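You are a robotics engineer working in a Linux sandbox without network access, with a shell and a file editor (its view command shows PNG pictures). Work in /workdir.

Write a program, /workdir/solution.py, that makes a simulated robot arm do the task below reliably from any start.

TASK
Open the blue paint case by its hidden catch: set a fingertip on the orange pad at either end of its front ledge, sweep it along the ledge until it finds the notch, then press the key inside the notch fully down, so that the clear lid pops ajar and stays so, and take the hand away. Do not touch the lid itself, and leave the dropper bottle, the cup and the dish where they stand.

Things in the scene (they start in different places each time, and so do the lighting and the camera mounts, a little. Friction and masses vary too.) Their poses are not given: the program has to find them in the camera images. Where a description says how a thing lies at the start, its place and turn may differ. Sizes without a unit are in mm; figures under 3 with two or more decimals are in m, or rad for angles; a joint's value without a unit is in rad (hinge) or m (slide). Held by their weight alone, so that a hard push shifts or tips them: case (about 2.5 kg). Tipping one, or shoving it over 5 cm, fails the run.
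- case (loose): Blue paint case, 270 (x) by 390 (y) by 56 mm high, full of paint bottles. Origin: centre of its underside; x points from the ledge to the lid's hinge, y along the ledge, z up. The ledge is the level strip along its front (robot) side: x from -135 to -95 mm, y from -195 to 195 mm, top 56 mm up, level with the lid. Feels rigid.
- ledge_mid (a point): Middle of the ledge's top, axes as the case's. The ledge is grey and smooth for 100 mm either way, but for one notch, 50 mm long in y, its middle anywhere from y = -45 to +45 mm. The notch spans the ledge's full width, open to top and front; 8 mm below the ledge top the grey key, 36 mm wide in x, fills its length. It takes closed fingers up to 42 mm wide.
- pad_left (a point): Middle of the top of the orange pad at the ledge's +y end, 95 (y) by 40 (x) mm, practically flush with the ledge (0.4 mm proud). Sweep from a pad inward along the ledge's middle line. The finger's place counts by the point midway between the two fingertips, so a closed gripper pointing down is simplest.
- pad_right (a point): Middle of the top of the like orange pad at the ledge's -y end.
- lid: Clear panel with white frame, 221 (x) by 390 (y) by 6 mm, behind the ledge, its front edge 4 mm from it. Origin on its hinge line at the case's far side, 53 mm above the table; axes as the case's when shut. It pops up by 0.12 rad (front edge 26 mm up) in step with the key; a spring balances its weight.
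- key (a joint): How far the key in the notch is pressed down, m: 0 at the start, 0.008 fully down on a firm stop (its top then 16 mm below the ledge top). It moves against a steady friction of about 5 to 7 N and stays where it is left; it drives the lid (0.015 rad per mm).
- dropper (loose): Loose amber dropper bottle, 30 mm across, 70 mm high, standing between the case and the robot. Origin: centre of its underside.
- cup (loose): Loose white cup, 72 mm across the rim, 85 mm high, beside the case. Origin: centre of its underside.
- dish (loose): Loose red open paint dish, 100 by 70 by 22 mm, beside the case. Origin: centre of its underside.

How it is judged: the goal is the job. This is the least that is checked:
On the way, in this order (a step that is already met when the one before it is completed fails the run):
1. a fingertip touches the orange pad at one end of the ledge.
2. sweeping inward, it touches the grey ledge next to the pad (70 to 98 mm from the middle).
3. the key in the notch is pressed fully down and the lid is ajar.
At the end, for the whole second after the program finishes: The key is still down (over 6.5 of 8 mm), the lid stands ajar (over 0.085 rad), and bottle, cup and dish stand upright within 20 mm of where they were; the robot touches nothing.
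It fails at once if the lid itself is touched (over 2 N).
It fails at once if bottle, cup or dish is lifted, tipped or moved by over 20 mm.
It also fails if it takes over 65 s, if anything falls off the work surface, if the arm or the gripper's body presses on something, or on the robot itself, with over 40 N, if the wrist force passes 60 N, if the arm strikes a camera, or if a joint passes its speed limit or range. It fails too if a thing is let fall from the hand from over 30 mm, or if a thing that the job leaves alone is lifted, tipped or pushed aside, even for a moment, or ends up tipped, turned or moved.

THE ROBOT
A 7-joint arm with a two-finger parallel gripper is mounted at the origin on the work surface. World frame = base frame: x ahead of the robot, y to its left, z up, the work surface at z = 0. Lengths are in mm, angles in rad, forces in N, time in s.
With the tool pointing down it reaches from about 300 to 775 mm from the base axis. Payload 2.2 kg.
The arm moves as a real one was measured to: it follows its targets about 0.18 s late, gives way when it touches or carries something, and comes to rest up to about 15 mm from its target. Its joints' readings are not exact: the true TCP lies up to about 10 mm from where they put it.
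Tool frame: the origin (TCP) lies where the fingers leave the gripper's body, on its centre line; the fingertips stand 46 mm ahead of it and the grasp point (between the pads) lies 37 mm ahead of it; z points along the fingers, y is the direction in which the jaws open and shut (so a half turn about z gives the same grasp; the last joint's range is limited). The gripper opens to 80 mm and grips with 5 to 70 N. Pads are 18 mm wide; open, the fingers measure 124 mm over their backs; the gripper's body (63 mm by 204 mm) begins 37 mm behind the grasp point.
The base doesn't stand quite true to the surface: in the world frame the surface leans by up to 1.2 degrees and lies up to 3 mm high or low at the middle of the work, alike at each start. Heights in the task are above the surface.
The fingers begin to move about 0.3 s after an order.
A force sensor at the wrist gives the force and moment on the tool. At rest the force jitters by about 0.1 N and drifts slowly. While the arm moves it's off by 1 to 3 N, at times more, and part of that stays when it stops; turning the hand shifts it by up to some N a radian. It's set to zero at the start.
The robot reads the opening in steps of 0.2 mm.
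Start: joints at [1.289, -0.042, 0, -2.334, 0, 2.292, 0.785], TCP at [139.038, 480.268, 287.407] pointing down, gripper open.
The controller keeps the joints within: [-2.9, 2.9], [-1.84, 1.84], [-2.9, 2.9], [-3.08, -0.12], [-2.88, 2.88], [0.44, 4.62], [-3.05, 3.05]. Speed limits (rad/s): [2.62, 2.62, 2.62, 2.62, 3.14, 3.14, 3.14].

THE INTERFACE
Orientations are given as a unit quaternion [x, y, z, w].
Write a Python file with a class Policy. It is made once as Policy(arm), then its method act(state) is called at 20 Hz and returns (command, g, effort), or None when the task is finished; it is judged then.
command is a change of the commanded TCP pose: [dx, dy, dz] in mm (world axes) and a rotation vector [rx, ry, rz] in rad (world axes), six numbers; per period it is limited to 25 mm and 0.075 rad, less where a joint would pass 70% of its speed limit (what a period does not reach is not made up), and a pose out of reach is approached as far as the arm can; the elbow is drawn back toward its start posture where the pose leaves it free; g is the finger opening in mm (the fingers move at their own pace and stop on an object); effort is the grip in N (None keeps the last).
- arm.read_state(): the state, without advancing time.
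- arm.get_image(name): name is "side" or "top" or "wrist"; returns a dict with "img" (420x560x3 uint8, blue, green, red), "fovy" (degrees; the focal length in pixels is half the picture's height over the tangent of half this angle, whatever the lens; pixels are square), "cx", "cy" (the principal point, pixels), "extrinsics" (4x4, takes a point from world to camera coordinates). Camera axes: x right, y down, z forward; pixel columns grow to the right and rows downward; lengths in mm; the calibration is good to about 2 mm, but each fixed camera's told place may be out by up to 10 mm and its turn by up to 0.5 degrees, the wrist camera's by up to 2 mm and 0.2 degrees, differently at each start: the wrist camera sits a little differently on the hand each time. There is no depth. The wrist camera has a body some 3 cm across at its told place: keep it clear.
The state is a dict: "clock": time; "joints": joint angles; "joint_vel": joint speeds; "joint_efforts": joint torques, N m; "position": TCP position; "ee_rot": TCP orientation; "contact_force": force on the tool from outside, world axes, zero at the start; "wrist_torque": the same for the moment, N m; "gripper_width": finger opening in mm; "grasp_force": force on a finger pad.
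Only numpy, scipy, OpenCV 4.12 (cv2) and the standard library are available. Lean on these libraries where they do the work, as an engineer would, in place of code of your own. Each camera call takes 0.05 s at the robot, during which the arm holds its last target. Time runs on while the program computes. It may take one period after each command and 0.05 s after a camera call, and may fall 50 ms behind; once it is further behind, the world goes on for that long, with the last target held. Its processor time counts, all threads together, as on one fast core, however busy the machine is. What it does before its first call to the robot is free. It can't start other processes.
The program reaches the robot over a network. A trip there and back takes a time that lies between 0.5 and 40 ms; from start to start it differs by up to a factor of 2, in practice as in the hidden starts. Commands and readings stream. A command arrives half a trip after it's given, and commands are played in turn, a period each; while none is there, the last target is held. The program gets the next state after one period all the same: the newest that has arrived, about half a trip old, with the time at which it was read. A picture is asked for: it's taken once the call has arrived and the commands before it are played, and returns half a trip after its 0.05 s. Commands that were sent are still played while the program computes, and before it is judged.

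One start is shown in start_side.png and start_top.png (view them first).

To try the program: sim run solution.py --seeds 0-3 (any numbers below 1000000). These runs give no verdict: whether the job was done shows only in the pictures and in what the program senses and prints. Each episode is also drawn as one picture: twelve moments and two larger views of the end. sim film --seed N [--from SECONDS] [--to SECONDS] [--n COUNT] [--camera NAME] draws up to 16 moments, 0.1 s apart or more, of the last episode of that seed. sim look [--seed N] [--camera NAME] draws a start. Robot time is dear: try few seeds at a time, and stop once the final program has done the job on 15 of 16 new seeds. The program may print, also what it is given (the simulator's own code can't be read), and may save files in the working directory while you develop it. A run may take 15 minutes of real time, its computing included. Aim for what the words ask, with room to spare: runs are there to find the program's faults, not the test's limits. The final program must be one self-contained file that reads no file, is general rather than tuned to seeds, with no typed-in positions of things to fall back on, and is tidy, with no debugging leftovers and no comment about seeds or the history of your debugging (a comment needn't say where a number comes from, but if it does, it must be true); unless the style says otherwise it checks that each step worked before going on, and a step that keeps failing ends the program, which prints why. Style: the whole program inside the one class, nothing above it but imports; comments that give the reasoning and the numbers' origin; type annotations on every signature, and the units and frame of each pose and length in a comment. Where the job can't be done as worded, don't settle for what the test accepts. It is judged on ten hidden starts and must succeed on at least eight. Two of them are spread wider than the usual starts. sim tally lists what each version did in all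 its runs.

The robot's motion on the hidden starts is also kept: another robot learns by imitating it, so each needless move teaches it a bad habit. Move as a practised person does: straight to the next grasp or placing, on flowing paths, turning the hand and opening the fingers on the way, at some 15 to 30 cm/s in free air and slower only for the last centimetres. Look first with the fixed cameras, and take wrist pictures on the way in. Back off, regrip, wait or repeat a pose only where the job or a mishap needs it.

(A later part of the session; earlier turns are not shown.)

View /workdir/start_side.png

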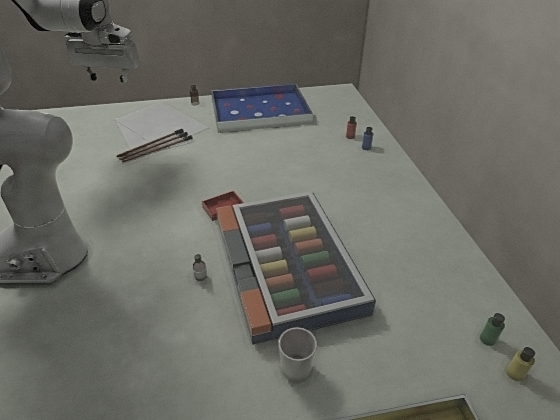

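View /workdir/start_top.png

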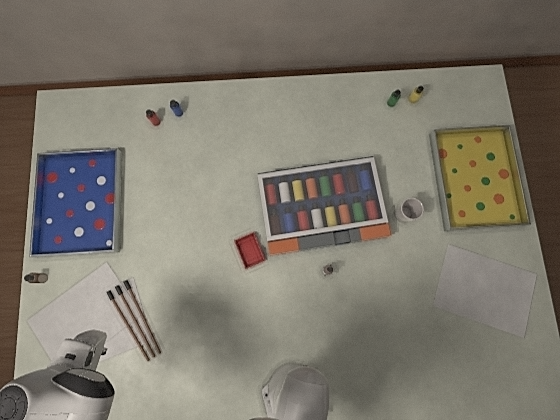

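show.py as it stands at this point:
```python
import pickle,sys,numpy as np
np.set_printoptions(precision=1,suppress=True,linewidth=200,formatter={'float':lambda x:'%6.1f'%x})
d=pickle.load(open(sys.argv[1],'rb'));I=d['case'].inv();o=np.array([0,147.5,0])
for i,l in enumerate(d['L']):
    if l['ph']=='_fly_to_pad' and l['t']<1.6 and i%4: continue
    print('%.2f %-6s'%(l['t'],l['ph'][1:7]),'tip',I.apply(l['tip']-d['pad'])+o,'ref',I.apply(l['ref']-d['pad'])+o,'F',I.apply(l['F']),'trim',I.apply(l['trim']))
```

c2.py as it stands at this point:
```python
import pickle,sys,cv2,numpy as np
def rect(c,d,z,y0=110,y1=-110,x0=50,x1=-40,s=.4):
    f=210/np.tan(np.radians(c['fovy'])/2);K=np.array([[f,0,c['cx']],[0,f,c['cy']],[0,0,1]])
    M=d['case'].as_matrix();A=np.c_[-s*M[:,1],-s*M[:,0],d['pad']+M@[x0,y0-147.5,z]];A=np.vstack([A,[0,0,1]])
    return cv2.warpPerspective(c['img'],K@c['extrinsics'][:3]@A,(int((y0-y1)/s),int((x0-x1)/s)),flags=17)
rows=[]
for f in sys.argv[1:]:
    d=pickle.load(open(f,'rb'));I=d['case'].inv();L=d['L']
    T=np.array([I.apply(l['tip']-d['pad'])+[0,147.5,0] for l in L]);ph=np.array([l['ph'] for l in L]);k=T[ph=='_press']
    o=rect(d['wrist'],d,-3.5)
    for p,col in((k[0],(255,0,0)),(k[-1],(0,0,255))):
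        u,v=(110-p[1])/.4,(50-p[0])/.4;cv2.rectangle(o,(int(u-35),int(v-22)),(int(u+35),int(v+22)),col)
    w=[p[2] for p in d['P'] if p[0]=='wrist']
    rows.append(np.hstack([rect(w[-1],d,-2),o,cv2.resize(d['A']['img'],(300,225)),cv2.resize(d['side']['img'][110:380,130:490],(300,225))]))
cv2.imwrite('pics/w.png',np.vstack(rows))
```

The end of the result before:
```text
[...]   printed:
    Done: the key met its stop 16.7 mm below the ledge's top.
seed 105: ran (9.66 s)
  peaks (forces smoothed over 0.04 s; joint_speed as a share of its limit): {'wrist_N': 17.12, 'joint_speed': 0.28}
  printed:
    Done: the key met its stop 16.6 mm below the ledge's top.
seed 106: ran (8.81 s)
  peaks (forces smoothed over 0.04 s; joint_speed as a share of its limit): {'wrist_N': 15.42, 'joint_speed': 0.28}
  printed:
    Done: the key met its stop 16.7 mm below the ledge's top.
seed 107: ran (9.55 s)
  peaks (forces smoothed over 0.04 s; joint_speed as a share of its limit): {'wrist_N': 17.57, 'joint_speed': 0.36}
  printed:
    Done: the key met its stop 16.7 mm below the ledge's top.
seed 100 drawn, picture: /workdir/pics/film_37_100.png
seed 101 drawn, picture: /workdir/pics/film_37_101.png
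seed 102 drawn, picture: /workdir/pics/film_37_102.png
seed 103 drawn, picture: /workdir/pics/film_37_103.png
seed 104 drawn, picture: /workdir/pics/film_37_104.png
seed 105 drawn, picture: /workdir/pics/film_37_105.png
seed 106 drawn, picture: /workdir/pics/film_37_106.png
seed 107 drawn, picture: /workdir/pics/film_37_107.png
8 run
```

```bash
cd /workdir; cat > m.py <<'E'
import cv2,sys,glob,numpy as np
rows=[]
for s in sys.argv[1:]:
    im=cv2.imread(glob.glob(f'pics/film_*_{s}.png')[0]);a=im[:225,:300];b=im[450:675,900:];z=lambda k:cv2.resize(k[60:215,50:260],(305,225),interpolation=cv2.INTER_CUBIC)
    rows.append(np.hstack([z(a),z(b),z(cv2.absdiff(a,b)*3),cv2.resize(im[675:,:600],(300,225)),cv2.resize(im[790:1030,740:1060],(300,225))]))
cv2.imwrite('pics/w.png',np.vstack(rows))
E
python3 m.py 100 101 102 103 104 105 106 107
```

View /workdir/pics/w.png

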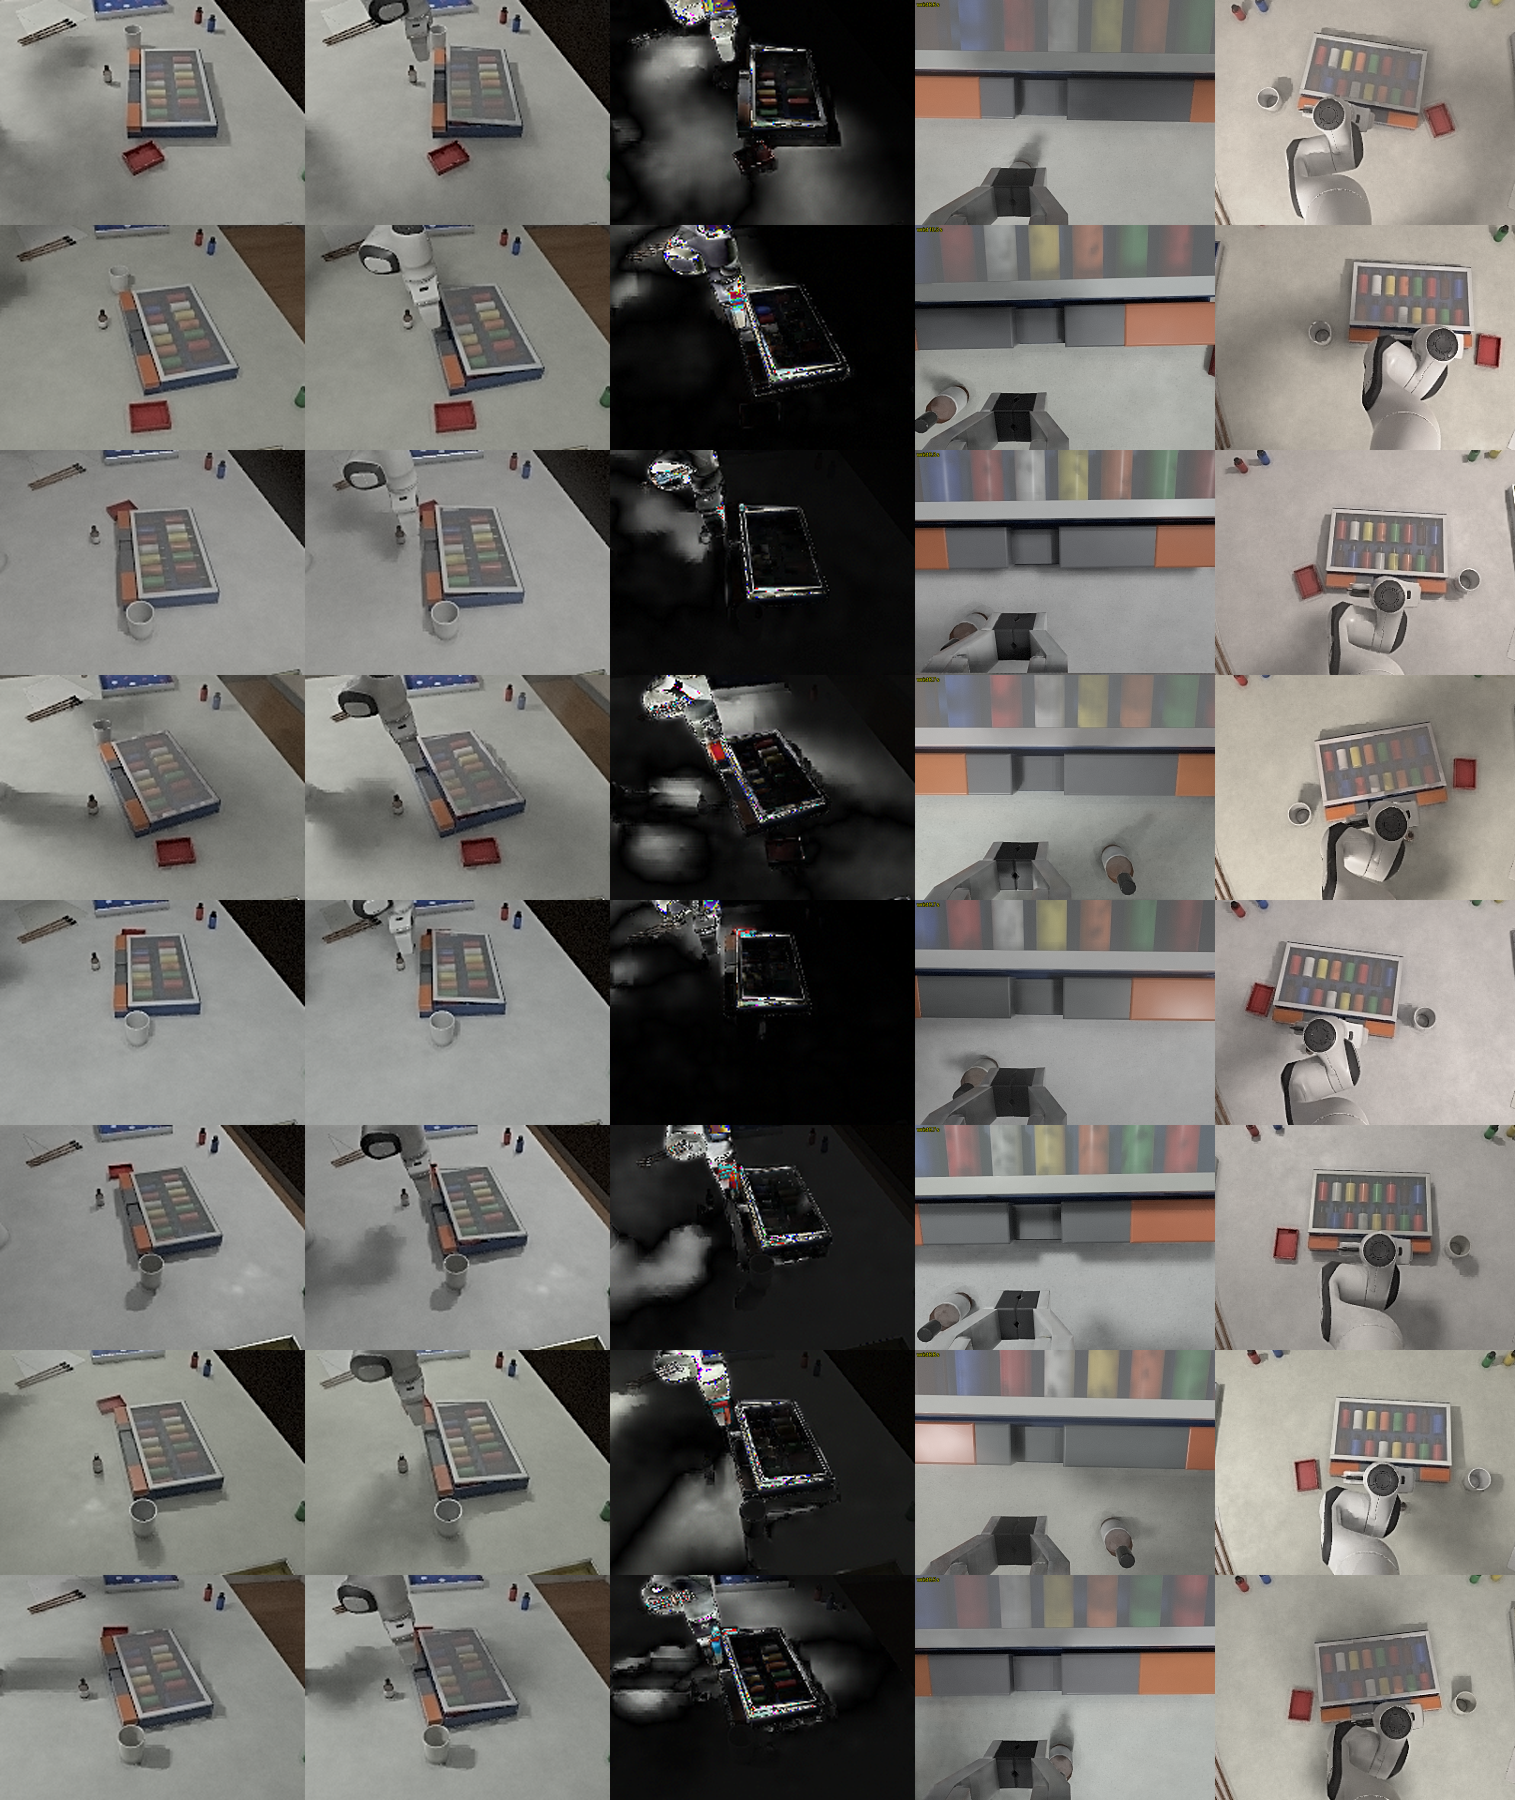

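```bash
cd /workdir; sim run solution.py --seeds 108-115 | grep -v -e drawn -e printed; python3 m.py 108 109 110 111 112 113 114 115; sim tally
```

View /workdir/pics/w.png

```text
seed 108: ran (10.0 s)
  peaks (forces smoothed over 0.04 s; joint_speed as a share of its limit): {'wrist_N': 15.38, 'joint_speed': 0.3}
    Done: the key met its stop 16.7 mm below the ledge's top.
seed 109: ran (9.1 s)
  peaks (forces smoothed over 0.04 s; joint_speed as a share of its limit): {'wrist_N': 17.39, 'joint_speed': 0.33}
    Done: the key met its stop 16.7 mm below the ledge's top.
seed 110: ran (10.21 s)
  peaks (forces smoothed over 0.04 s; joint_speed as a share of its limit): {'wrist_N': 17.55, 'joint_speed': 0.27}
    Done: the key met its stop 16.7 mm below the ledge's top.
seed 111: ran (9.48 s)
  peaks (forces smoothed over 0.04 s; joint_speed as a share of its limit): {'wrist_N': 14.1, 'joint_speed': 0.58}
    Done: the key met its stop 15.0 mm below the ledge's top.
seed 112: ran (10.55 s)
  peaks (forces smoothed over 0.04 s; joint_speed as a share of its limit): {'wrist_N': 16.37, 'joint_speed': 0.32}
    Done: the key met its stop 16.7 mm below the ledge's top.
seed 113: ran (9.5 s)
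  peaks (forces smoothed over 0.04 s; joint_speed as a share of its limit): {'wrist_N': 20.94, 'joint_speed': 0.33}
    Done: the key met its stop 16.7 mm below the ledge's top.
seed 114: ran (9.58 s)
  peaks (forces smoothed over 0.04 s; joint_speed as a share of its limit): {'wrist_N': 19.32, 'joint_speed': 0.4}
    Done: the key met its stop 16.8 mm below the ledge's top.
seed 115: ran (10.21 s)
  peaks (forces smoothed over 0.04 s; joint_speed as a share of its limit): {'wrist_N': 15.75, 'joint_speed': 0.27}
    Done: the key met its stop 16.8 mm below the ledge's top.
8 run
version 1, probe.py: 12 runs, on seeds 0-11; peak wrist force 0 N, highest fall 0 mm, largest shift of a thing to be left alone 0 mm
version 2, probe2.py: 2 runs, on seeds 1-2; peak wrist force 1 N, highest fall 0 mm, largest shift of a thing to be left alone 0 mm
version 3, dev.py: 2 runs, on seeds 1-2; peak wrist force 17 N, highest fall 0 mm, largest shift of a thing to be left alone 0 mm
version 4, dev.py: 4 runs, on seeds 1-4; peak wrist force 20 N, highest fall 0 mm, largest shift of a thing to be left alone 0 mm
version 5, dev.py: 4 runs, on seeds 1-4; peak wrist force 20 N, highest fall 0 mm, largest shift of a thing to be left alone 0 mm
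version 6, dev.py: 4 runs, on seeds 3,5-7; peak wrist force 18 N, highest fall 0 mm, largest shift of a thing to be left alone 0 mm
version 7, fault.py: 1 runs, on seeds 8; peak wrist force 18 N, highest fall 0 mm, largest shift of a thing to be left alone 0 mm
version 8, solution.py as it stands: 16 runs, on seeds 100-115; peak wrist force 21 N, highest fall 0 mm, largest shift of a thing to be left alone 0 mm
```

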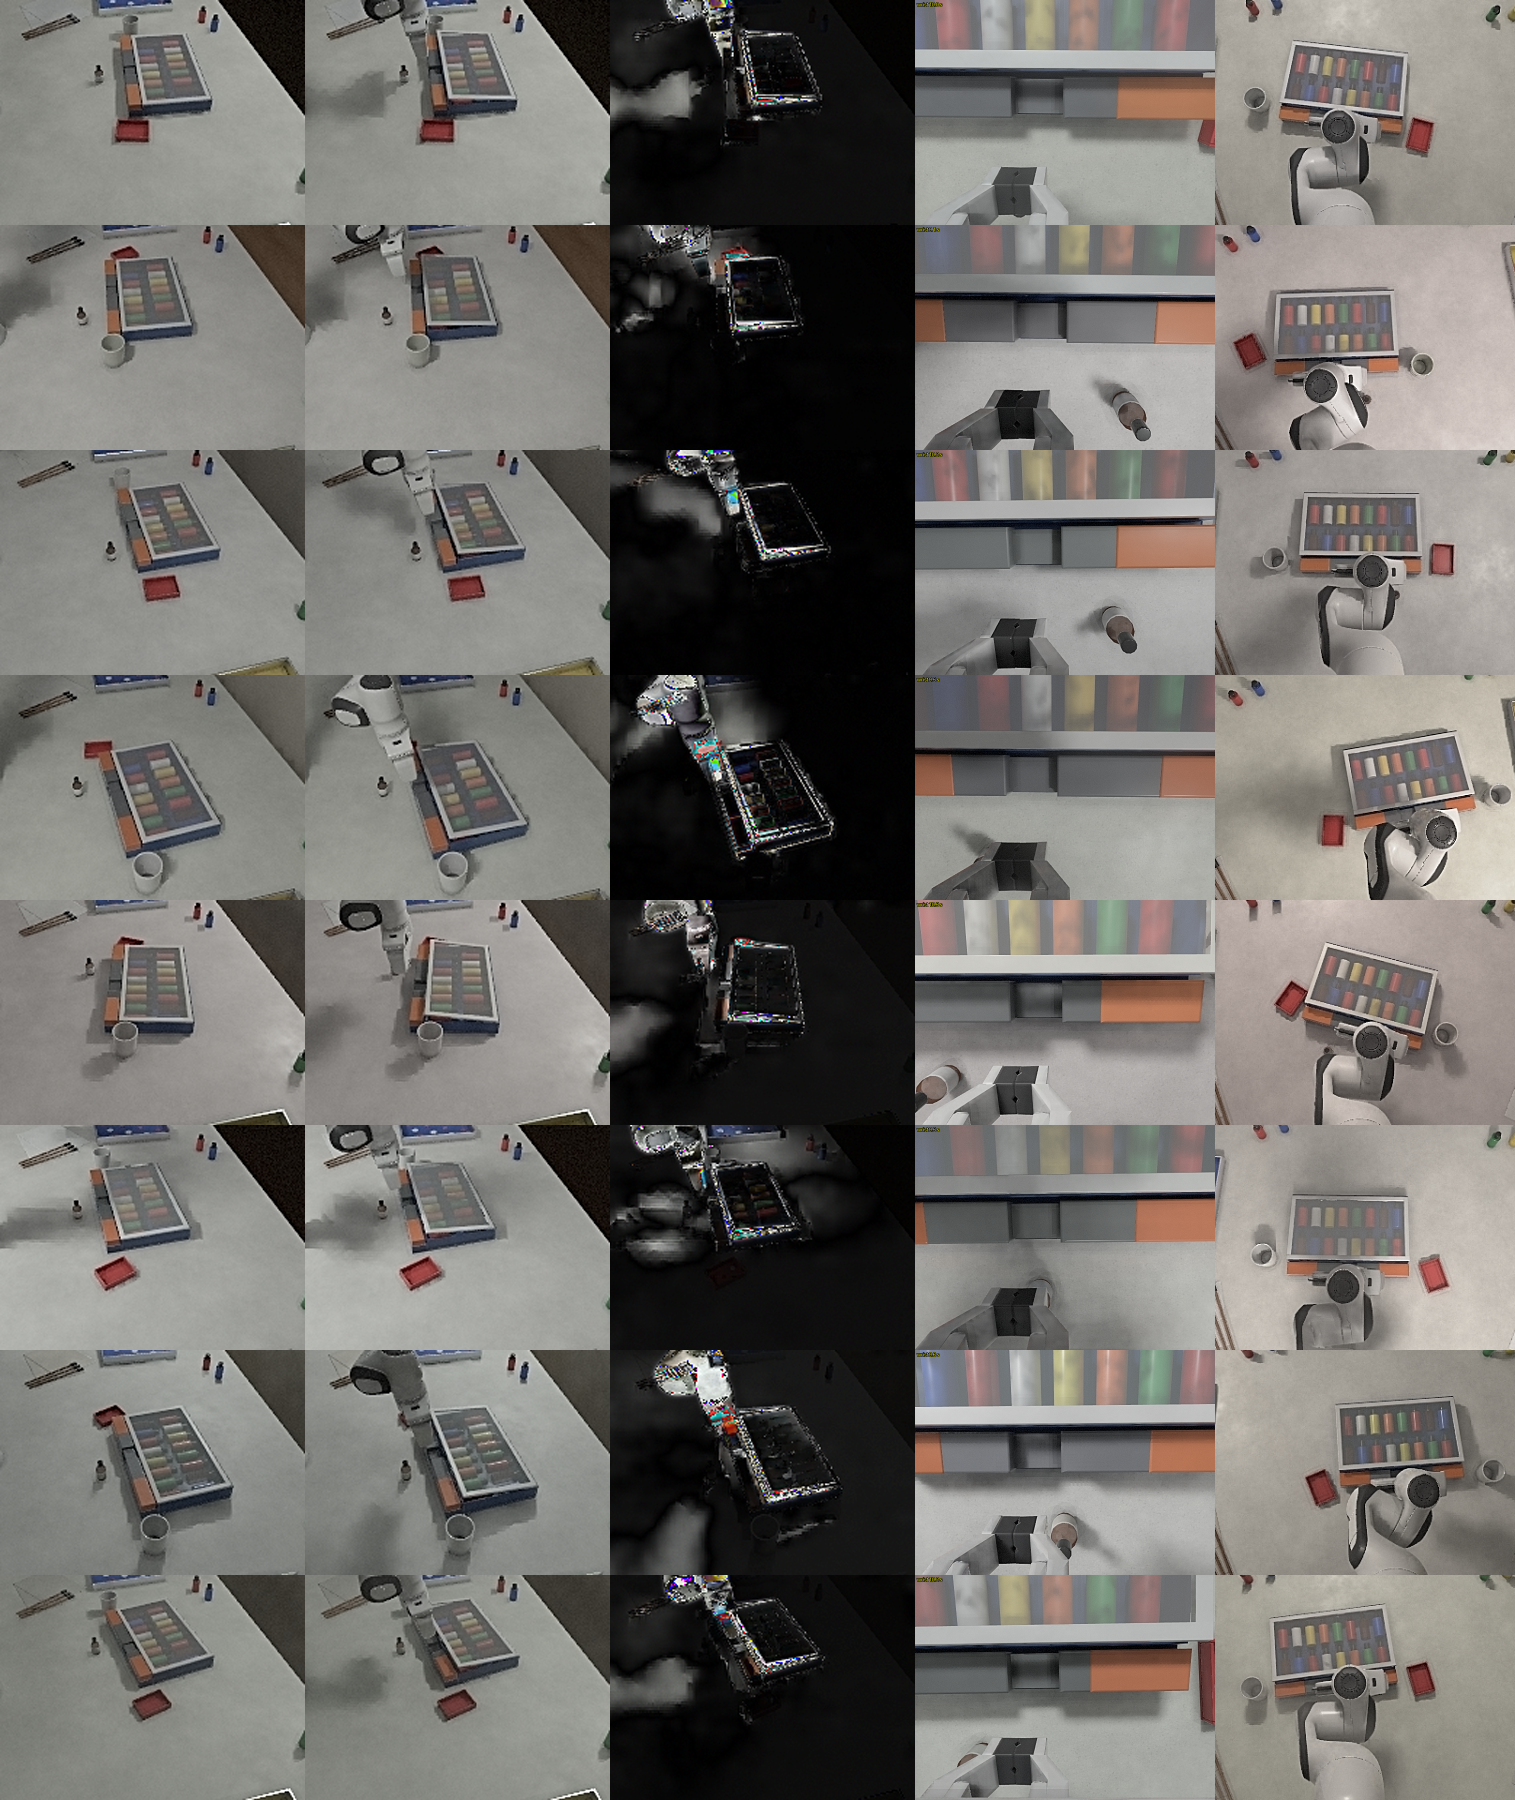

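```bash
cd /workdir; cat solution.py devtail.py > dev.py; sim run dev.py --seeds 111 | tee out.txt; F=$(grep -o '/workdir/data/r.*pkl' out.txt); python3 summ.py $F; python3 show.py $F | awk '$1>3.3 && $1<7.8'; python3 c2.py $F
```

View /workdir/pics/w.png

```text
seed 111: ran (9.71 s)
  peaks (forces smoothed over 0.04 s; joint_speed as a share of its limit): {'wrist_N': 14.1, 'joint_speed': 0.58}
  printed:
    find top True [424.2 -15.   56. ] 3.59
    refine True [428.9  -6.9  63.7] 4.97
    refine True [427.7  -9.1  63.1] 5.19
    Done: the key met its stop 15.0 mm below the ledge's top.
    /workdir/data/r1799224525526141800.pkl
seed 111 drawn, picture: /workdir/pics/film_46_111.png
1 run
land [  0.1 131.6  -1.4] vz 16 x[-10.2 0.4] Fz70-98[-0.3 11.3] Fxy sw 10.3 pr 6.6 key [ -2.6   9.6 -17.3] depth 14.5 t [3.5, 6.2, 7.0] 8.2 vy [ 1. 54. 96.] shift [-4.1  0.1] [-4.9  3. ]
3.33 land   tip [  -0.7  131.2    0.8] ref [  -1.0  132.1   -2.8] F [  -0.7    0.4   -0.4] trim [   8.3   -3.5   -2.8]
3.38 land   tip [  -0.4  131.3   -0.1] ref [  -1.0  132.1   -4.1] F [  -0.6    0.3    0.2] trim [   8.2   -3.5   -2.7]
3.42 land   tip [  -0.1  131.5   -0.8] ref [  -1.0  132.1   -5.3] F [  -1.0    0.6   -0.0] trim [   8.1   -3.5   -2.7]
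3.48 sweep  tip [   0.1  131.6   -1.4] ref [  -1.0  129.8   -5.3] F [  -3.7    0.6    5.5] trim [  -0.1   -6.0   -2.0]
3.52 sweep  tip [   0.2  131.6   -1.6] ref [  -1.0  127.5   -5.3] F [  -7.0    1.4   10.2] trim [  -0.3   -6.0   -0.2]
3.58 sweep  tip [   0.3  131.6   -1.6] ref [  -1.0  125.2   -5.3] F [  -7.6    1.7   13.1] trim [  -0.4   -5.9    1.6]
3.62 sweep  tip [   0.4  131.5   -1.6] ref [  -1.0  123.0   -5.3] F [  -4.7    4.1   10.1] trim [  -0.6   -5.9    3.4]
3.67 sweep  tip [   0.3  131.2   -1.4] ref [  -1.0  120.8   -5.3] F [  -2.6    4.8    5.3] trim [  -0.8   -5.9    3.9]
3.73 sweep  tip [   0.3  130.6   -1.4] ref [  -1.0  118.5   -5.3] F [  -0.5    3.4    3.5] trim [  -0.9   -6.0    3.7]
3.77 sweep  tip [   0.1  129.3   -1.3] ref [  -1.0  116.2   -5.3] F [  -0.7    2.8    2.4] trim [  -1.1   -6.0    3.0]
3.83 sweep  tip [  -0.1  127.5   -1.3] ref [  -1.0  114.0   -5.3] F [  -0.3    3.2    2.4] trim [  -1.2   -6.2    2.4]
3.88 sweep  tip [  -0.5  125.6   -1.4] ref [  -1.0  111.7   -5.3] F [   0.2    3.9    3.9] trim [  -1.3   -6.3    2.3]
3.92 sweep  tip [  -0.7  123.8   -1.5] ref [  -1.0  109.5   -5.3] F [  -0.1    5.3    5.4] trim [  -1.3   -6.4    2.9]
3.98 sweep  tip [  -0.8  122.5   -1.5] ref [  -1.0  107.2   -5.3] F [  -0.1    5.9    5.4] trim [  -1.3   -6.6    3.4]
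4.03 sweep  tip [  -0.9  121.2   -1.5] ref [  -1.0  105.0   -5.3] F [  -0.7    5.0    4.1] trim [  -1.3   -6.8    3.5]
4.08 sweep  tip [  -1.1  119.1   -1.5] ref [  -1.0  102.8   -5.3] F [  -0.3    3.9    3.1] trim [  -1.3   -7.0    3.1]
4.12 sweep  tip [  -1.4  116.2   -1.4] ref [  -1.0  100.5   -5.3] F [  -0.3    3.4    2.3] trim [  -1.3   -7.2    2.5]
4.17 sweep  tip [  -1.9  112.7   -1.4] ref [  -1.0   98.2   -5.3] F [  -0.8    3.2    1.6] trim [  -1.2   -7.4    1.5]
4.22 sweep  tip [  -2.5  109.0   -1.4] ref [  -1.0   96.0   -5.3] F [  -1.2    2.7    1.2] trim [  -1.0   -7.5    0.4]
4.28 sweep  tip [  -3.3  105.6   -1.5] ref [  -1.0   93.7   -5.3] F [  -0.8    3.1    3.2] trim [  -0.7   -7.5    0.1]
4.33 sweep  tip [  -3.8  102.7   -1.6] ref [  -1.0   91.5   -5.3] F [  -1.3    3.5    3.8] trim [  -0.3   -7.5    0.0]
4.38 sweep  tip [  -4.1  100.4   -1.6] ref [  -1.0   89.2   -5.3] F [  -0.6    1.5    1.9] trim [   0.1   -7.5   -0.8]
4.42 sweep  tip [  -4.6   97.7   -1.6] ref [  -1.0   87.0   -5.3] F [  -0.4    1.5   -0.3] trim [   0.5   -7.5   -2.6]
4.47 sweep  tip [  -5.3   94.5   -1.7] ref [  -1.0   84.7   -5.3] F [  -0.8    1.4    0.7] trim [   1.0   -7.5   -3.9]
4.53 sweep  tip [  -5.7   91.5   -1.9] ref [  -1.0   82.5   -5.3] F [  -0.8    2.3    2.4] trim [   1.6   -7.4   -4.5]
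4.58 sweep  tip [  -5.7   89.5   -2.1] ref [  -1.0   80.2   -5.3] F [  -2.5    5.0    6.0] trim [   2.2   -7.4   -3.7]
4.62 sweep  tip [  -5.5   89.0   -2.2] ref [  -1.0   78.0   -5.3] F [  -6.1    5.9    9.1] trim [   2.8   -7.4   -1.9]
4.67 sweep  tip [  -5.4   89.0   -2.2] ref [  -1.0   75.8   -5.3] F [  -7.4    7.1   11.3] trim [   3.3   -7.5   -0.1]
4.72 sweep  tip [  -5.2   88.6   -2.1] ref [  -1.0   73.5   -5.3] F [  -4.9    6.7    7.5] trim [   3.9   -7.6    1.3]
4.78 sweep  tip [  -4.6   87.6   -1.8] ref [  -1.0   71.2   -5.3] F [  -1.1    2.1    0.0] trim [   4.3   -7.9   -0.3]
4.83 sweep  tip [  -3.6   84.9   -1.0] ref [  -1.0   69.0   -5.3] F [  -1.8    0.8   -0.2] trim [   4.6   -8.1   -2.0]
4.88 sweep  tip [  -2.4   81.0   -0.2] ref [  -1.0   66.7   -5.3] F [  -1.5    0.2    1.2] trim [   4.8   -8.2   -3.1]
4.92 sweep  tip [  -1.7   76.6    0.1] ref [  -1.0   64.5   -5.3] F [  -1.2    0.3    0.7] trim [   4.9   -8.2   -4.4]
4.97 sweep  tip [  -1.6   72.3   -0.6] ref [  -1.0   62.2   -5.3] F [  -1.0   -0.7   -0.3] trim [   5.0   -8.2   -6.1]
5.03 sweep  tip [  -1.9   68.3   -2.0] ref [  -1.0   60.0   -5.3] F [  -1.2    2.9    3.2] trim [   5.1   -8.1   -6.5]
5.08 sweep  tip [  -1.6   66.7   -2.4] ref [  -1.0   57.7   -5.3] F [  -3.8    4.6    8.7] trim [   5.2   -8.0   -4.7]
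5.12 sweep  tip [  -1.4   66.3   -2.3] ref [  -1.0   55.5   -5.3] F [  -4.5    6.2    9.3] trim [   5.2   -8.0   -2.9]
5.17 sweep  tip [  -1.4   66.3   -2.3] ref [  -1.0   53.2   -5.3] F [  -5.8    7.7   10.4] trim [   5.3   -8.1   -1.1]
5.22 sweep  tip [  -1.3   66.0   -2.3] ref [  -1.0   51.0   -5.3] F [  -4.4    7.5    9.0] trim [   5.3   -8.3    0.7]
5.28 sweep  tip [  -1.1   65.3   -2.1] ref [  -1.0   48.8   -5.3] F [  -1.9    4.1    3.3] trim [   5.3   -8.5    0.5]
5.33 sweep  tip [  -0.6   63.2   -1.6] ref [  -1.0   46.5   -5.3] F [  -0.8    1.1   -0.1] trim [   5.3   -8.8   -1.2]
5.38 sweep  tip [  -0.2   59.4   -0.9] ref [  -1.0   44.2   -5.3] F [  -1.0    0.9    0.1] trim [   5.2   -8.9   -2.8]
5.42 sweep  tip [  -0.2   54.9   -0.4] ref [  -1.0   42.0   -5.3] F [  -0.7    1.0   -0.0] trim [   5.1   -9.0   -4.4]
5.47 sweep  tip [  -0.6   50.0   -0.7] ref [  -1.0   39.7   -5.3] F [  -0.6    0.4   -0.2] trim [   5.0   -9.0   -6.0]
5.53 sweep  tip [  -1.5   45.4   -1.8] ref [  -1.0   37.5   -5.3] F [  -0.7   -0.3   -0.5] trim [   5.1   -8.9   -7.8]
5.58 sweep  tip [  -2.0   42.4   -2.9] ref [  -1.0   35.2   -5.3] F [  -5.9    5.8   16.6] trim [   5.2   -8.7   -6.0]
5.62 sweep  tip [  -1.6   41.5   -2.7] ref [  -1.0   33.0   -5.3] F [  -2.8    5.9    7.3] trim [   5.3   -8.7   -4.7]
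5.67 sweep  tip [  -1.6   41.5   -2.8] ref [  -1.0   30.7   -5.3] F [  -4.7    6.2   10.4] trim [   5.3   -8.6   -2.9]
5.72 sweep  tip [  -1.5   41.4   -2.8] ref [  -1.0   28.5   -5.3] F [  -5.9    7.4   11.6] trim [   5.4   -8.7   -1.1]
5.78 sweep  tip [  -1.5   41.4   -2.8] ref [  -1.0   26.2   -5.3] F [  -5.3    7.9   10.6] trim [   5.5   -8.9    0.7]
5.83 sweep  tip [  -1.3   41.1   -2.7] ref [  -1.0   24.0   -5.3] F [  -4.3    7.6    7.0] trim [   5.5   -9.2    1.9]
5.88 sweep  tip [  -0.9   39.8   -2.4] ref [  -1.0   21.7   -5.3] F [  -0.9    2.4   -0.4] trim [   5.5   -9.5    0.1]
5.92 sweep  tip [  -0.2   36.2   -1.4] ref [  -1.0   19.5   -5.3] F [  -1.1    0.2   -0.6] trim [   5.4   -9.7   -1.7]
5.97 sweep  tip [   0.3   31.6   -0.4] ref [  -1.0   17.2   -5.3] F [  -0.8    0.7    0.1] trim [   5.2   -9.8   -3.2]
6.03 sweep  tip [   0.2   26.4   -0.0] ref [  -1.0   15.0   -5.3] F [   0.1    0.8    0.6] trim [   5.1   -9.9   -4.6]
6.08 sweep  tip [  -0.5   21.4   -0.6] ref [  -1.0   12.7   -5.3] F [  -0.8   -0.8    0.7] trim [   5.0   -9.8   -5.9]
6.12 sweep  tip [  -1.6   16.9   -2.1] ref [  -1.0   10.5   -5.3] F [   0.4    0.1    0.7] trim [   5.1   -9.6   -7.2]
6.17 sweep  tip [  -2.7   13.2   -4.0] ref [  -1.0    8.2   -5.3] F [  -0.6   -0.3    0.2] trim [   5.3   -9.4   -8.8]
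6.22 press  tip [  -3.5   10.2   -6.0] ref [  -1.0   10.2   -5.3] F [  -0.5   -0.3    0.5] trim [   0.3    0.3  -10.6]
6.28 press  tip [  -3.6    8.4   -7.8] ref [  -1.0   10.2   -5.3] F [  -2.2    3.0    3.1] trim [   0.3    0.2  -12.4]
6.33 press  tip [  -3.0    8.4   -9.0] ref [  -1.0   10.2   -5.3] F [  -1.2    1.2    1.3] trim [   0.3    0.2  -14.2]
6.38 press  tip [  -3.2    9.4  -10.6] ref [  -1.0   10.2   -5.3] F [  -0.5   -2.6    4.1] trim [   0.3    0.0  -16.0]
6.42 press  tip [  -3.0    9.2  -11.3] ref [  -1.0   10.2   -5.3] F [  -2.1   -1.9    5.3] trim [   0.2   -0.0  -17.8]
6.47 press  tip [  -3.0    9.2  -11.9] ref [  -1.0   10.2   -5.3] F [  -2.0   -1.8    4.9] trim [   0.2    0.0  -19.6]
6.53 press  tip [  -3.0    9.2  -12.6] ref [  -1.0   10.2   -5.3] F [  -2.1   -1.6    5.0] trim [   0.2    0.0  -21.4]
6.58 press  tip [  -3.0    9.2  -13.3] ref [  -1.0   10.2   -5.3] F [  -1.4   -1.3    5.4] trim [   0.2    0.0  -23.2]
6.62 press  tip [  -3.0    9.2  -14.2] ref [  -1.0   10.2   -5.3] F [  -2.1   -1.1    5.1] trim [   0.3    0.0  -25.0]
6.67 press  tip [  -3.0    9.2  -15.2] ref [  -1.0   10.2   -5.3] F [  -2.1   -0.4    7.8] trim [   0.3    0.0  -26.8]
6.72 press  tip [  -2.9    9.3  -16.0] ref [  -1.0   10.2   -5.3] F [  -3.9    0.2   10.4] trim [   0.2    0.0  -27.8]
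6.78 press  tip [  -2.8    9.4  -16.6] ref [  -1.0   10.2   -5.3] F [  -5.0    0.7   11.6] trim [   0.2    0.0  -28.4]
6.83 press  tip [  -2.8    9.5  -17.0] ref [  -1.0   10.2   -5.3] F [  -5.0    0.6   12.0] trim [   0.2    0.0  -28.8]
6.88 press  tip [  -2.7    9.6  -17.2] ref [  -1.0   10.2   -5.3] F [  -5.3    0.5   12.2] trim [   0.2    0.0  -29.1]
6.92 press  tip [  -2.7    9.6  -17.3] ref [  -1.0   10.2   -5.3] F [  -5.9    1.4   12.7] trim [   0.2    0.0  -29.2]
6.97 press  tip [  -2.6    9.6  -17.3] ref [  -1.0   10.2   -5.3] F [  -6.4    1.7   13.1] trim [   0.2    0.0  -29.2]
7.03 withdr tip [  -2.7    9.6  -17.3] ref [  -3.2    9.6  -15.7] F [  -6.2    1.9   12.7] trim [   0.0    0.0    0.0]
7.13 withdr tip [  -2.7    9.6  -17.4] ref [  -4.2    9.6  -12.3] F [  -6.0    1.9   12.5] trim [   0.0   -0.0    0.0]
7.18 withdr tip [  -2.7    9.6  -17.4] ref [  -5.7    9.6   -7.3] F [  -6.5    2.3   12.7] trim [   0.0   -0.0    0.0]
7.23 withdr tip [  -2.7    9.6  -17.1] ref [  -7.7    9.6   -0.6] F [  -3.8    1.4    4.0] trim [   0.0   -0.0   -0.0]
7.28 withdr tip [  -2.7    9.8  -16.8] ref [ -10.2    9.6    7.8] F [  -1.7    0.5    0.7] trim [   0.0   -0.0   -0.0]
7.33 withdr tip [  -2.6    9.9  -16.6] ref [ -13.3    9.6   17.9] F [  -0.6    0.2   -0.8] trim [  -0.1   -0.0    0.0]
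7.38 withdr tip [  -2.5   10.0  -15.5] ref [ -16.3    9.6   27.9] F [  -0.6    0.2   -1.1] trim [  -0.3   -0.0    0.2]
7.43 withdr tip [  -2.5   10.0  -13.2] ref [ -19.0    9.6   37.0] F [  -0.3    0.3   -1.2] trim [  -0.8   -0.1    0.5]
7.48 withdr tip [  -2.8    9.9   -8.9] ref [ -21.5    9.6   45.4] F [  -0.4   -0.0   -0.7] trim [  -1.5   -0.1    0.9]
7.53 withdr tip [  -3.7    9.7   -2.7] ref [ -23.8    9.6   52.8] F [  -0.6    0.5   -1.9] trim [  -2.4   -0.1    1.3]
7.58 withdr tip [  -5.2    9.2    5.4] ref [ -25.7    9.6   59.5] F [  -0.6    0.2   -1.7] trim [  -3.4   -0.1    1.7]
7.63 withdr tip [  -7.3    8.5   14.9] ref [ -27.5    9.6   65.3] F [  -2.1    0.1   -1.2] trim [  -4.6   -0.0    2.1]
7.68 withdr tip [ -10.2    7.9   25.0] ref [ -29.0    9.6   70.3] F [  -0.7    0.2    0.5] trim [  -5.8    0.1    2.5]
7.73 withdr tip [ -13.5    7.4   35.3] ref [ -30.2    9.6   74.4] F [   0.4    0.9    0.1] trim [  -6.8    0.1    2.9]
7.78 withdr tip [ -17.3    7.2   45.2] ref [ -31.2    9.6   77.7] F [  -1.3    0.4    0.9] trim [  -7.7    0.2    3.2]
```

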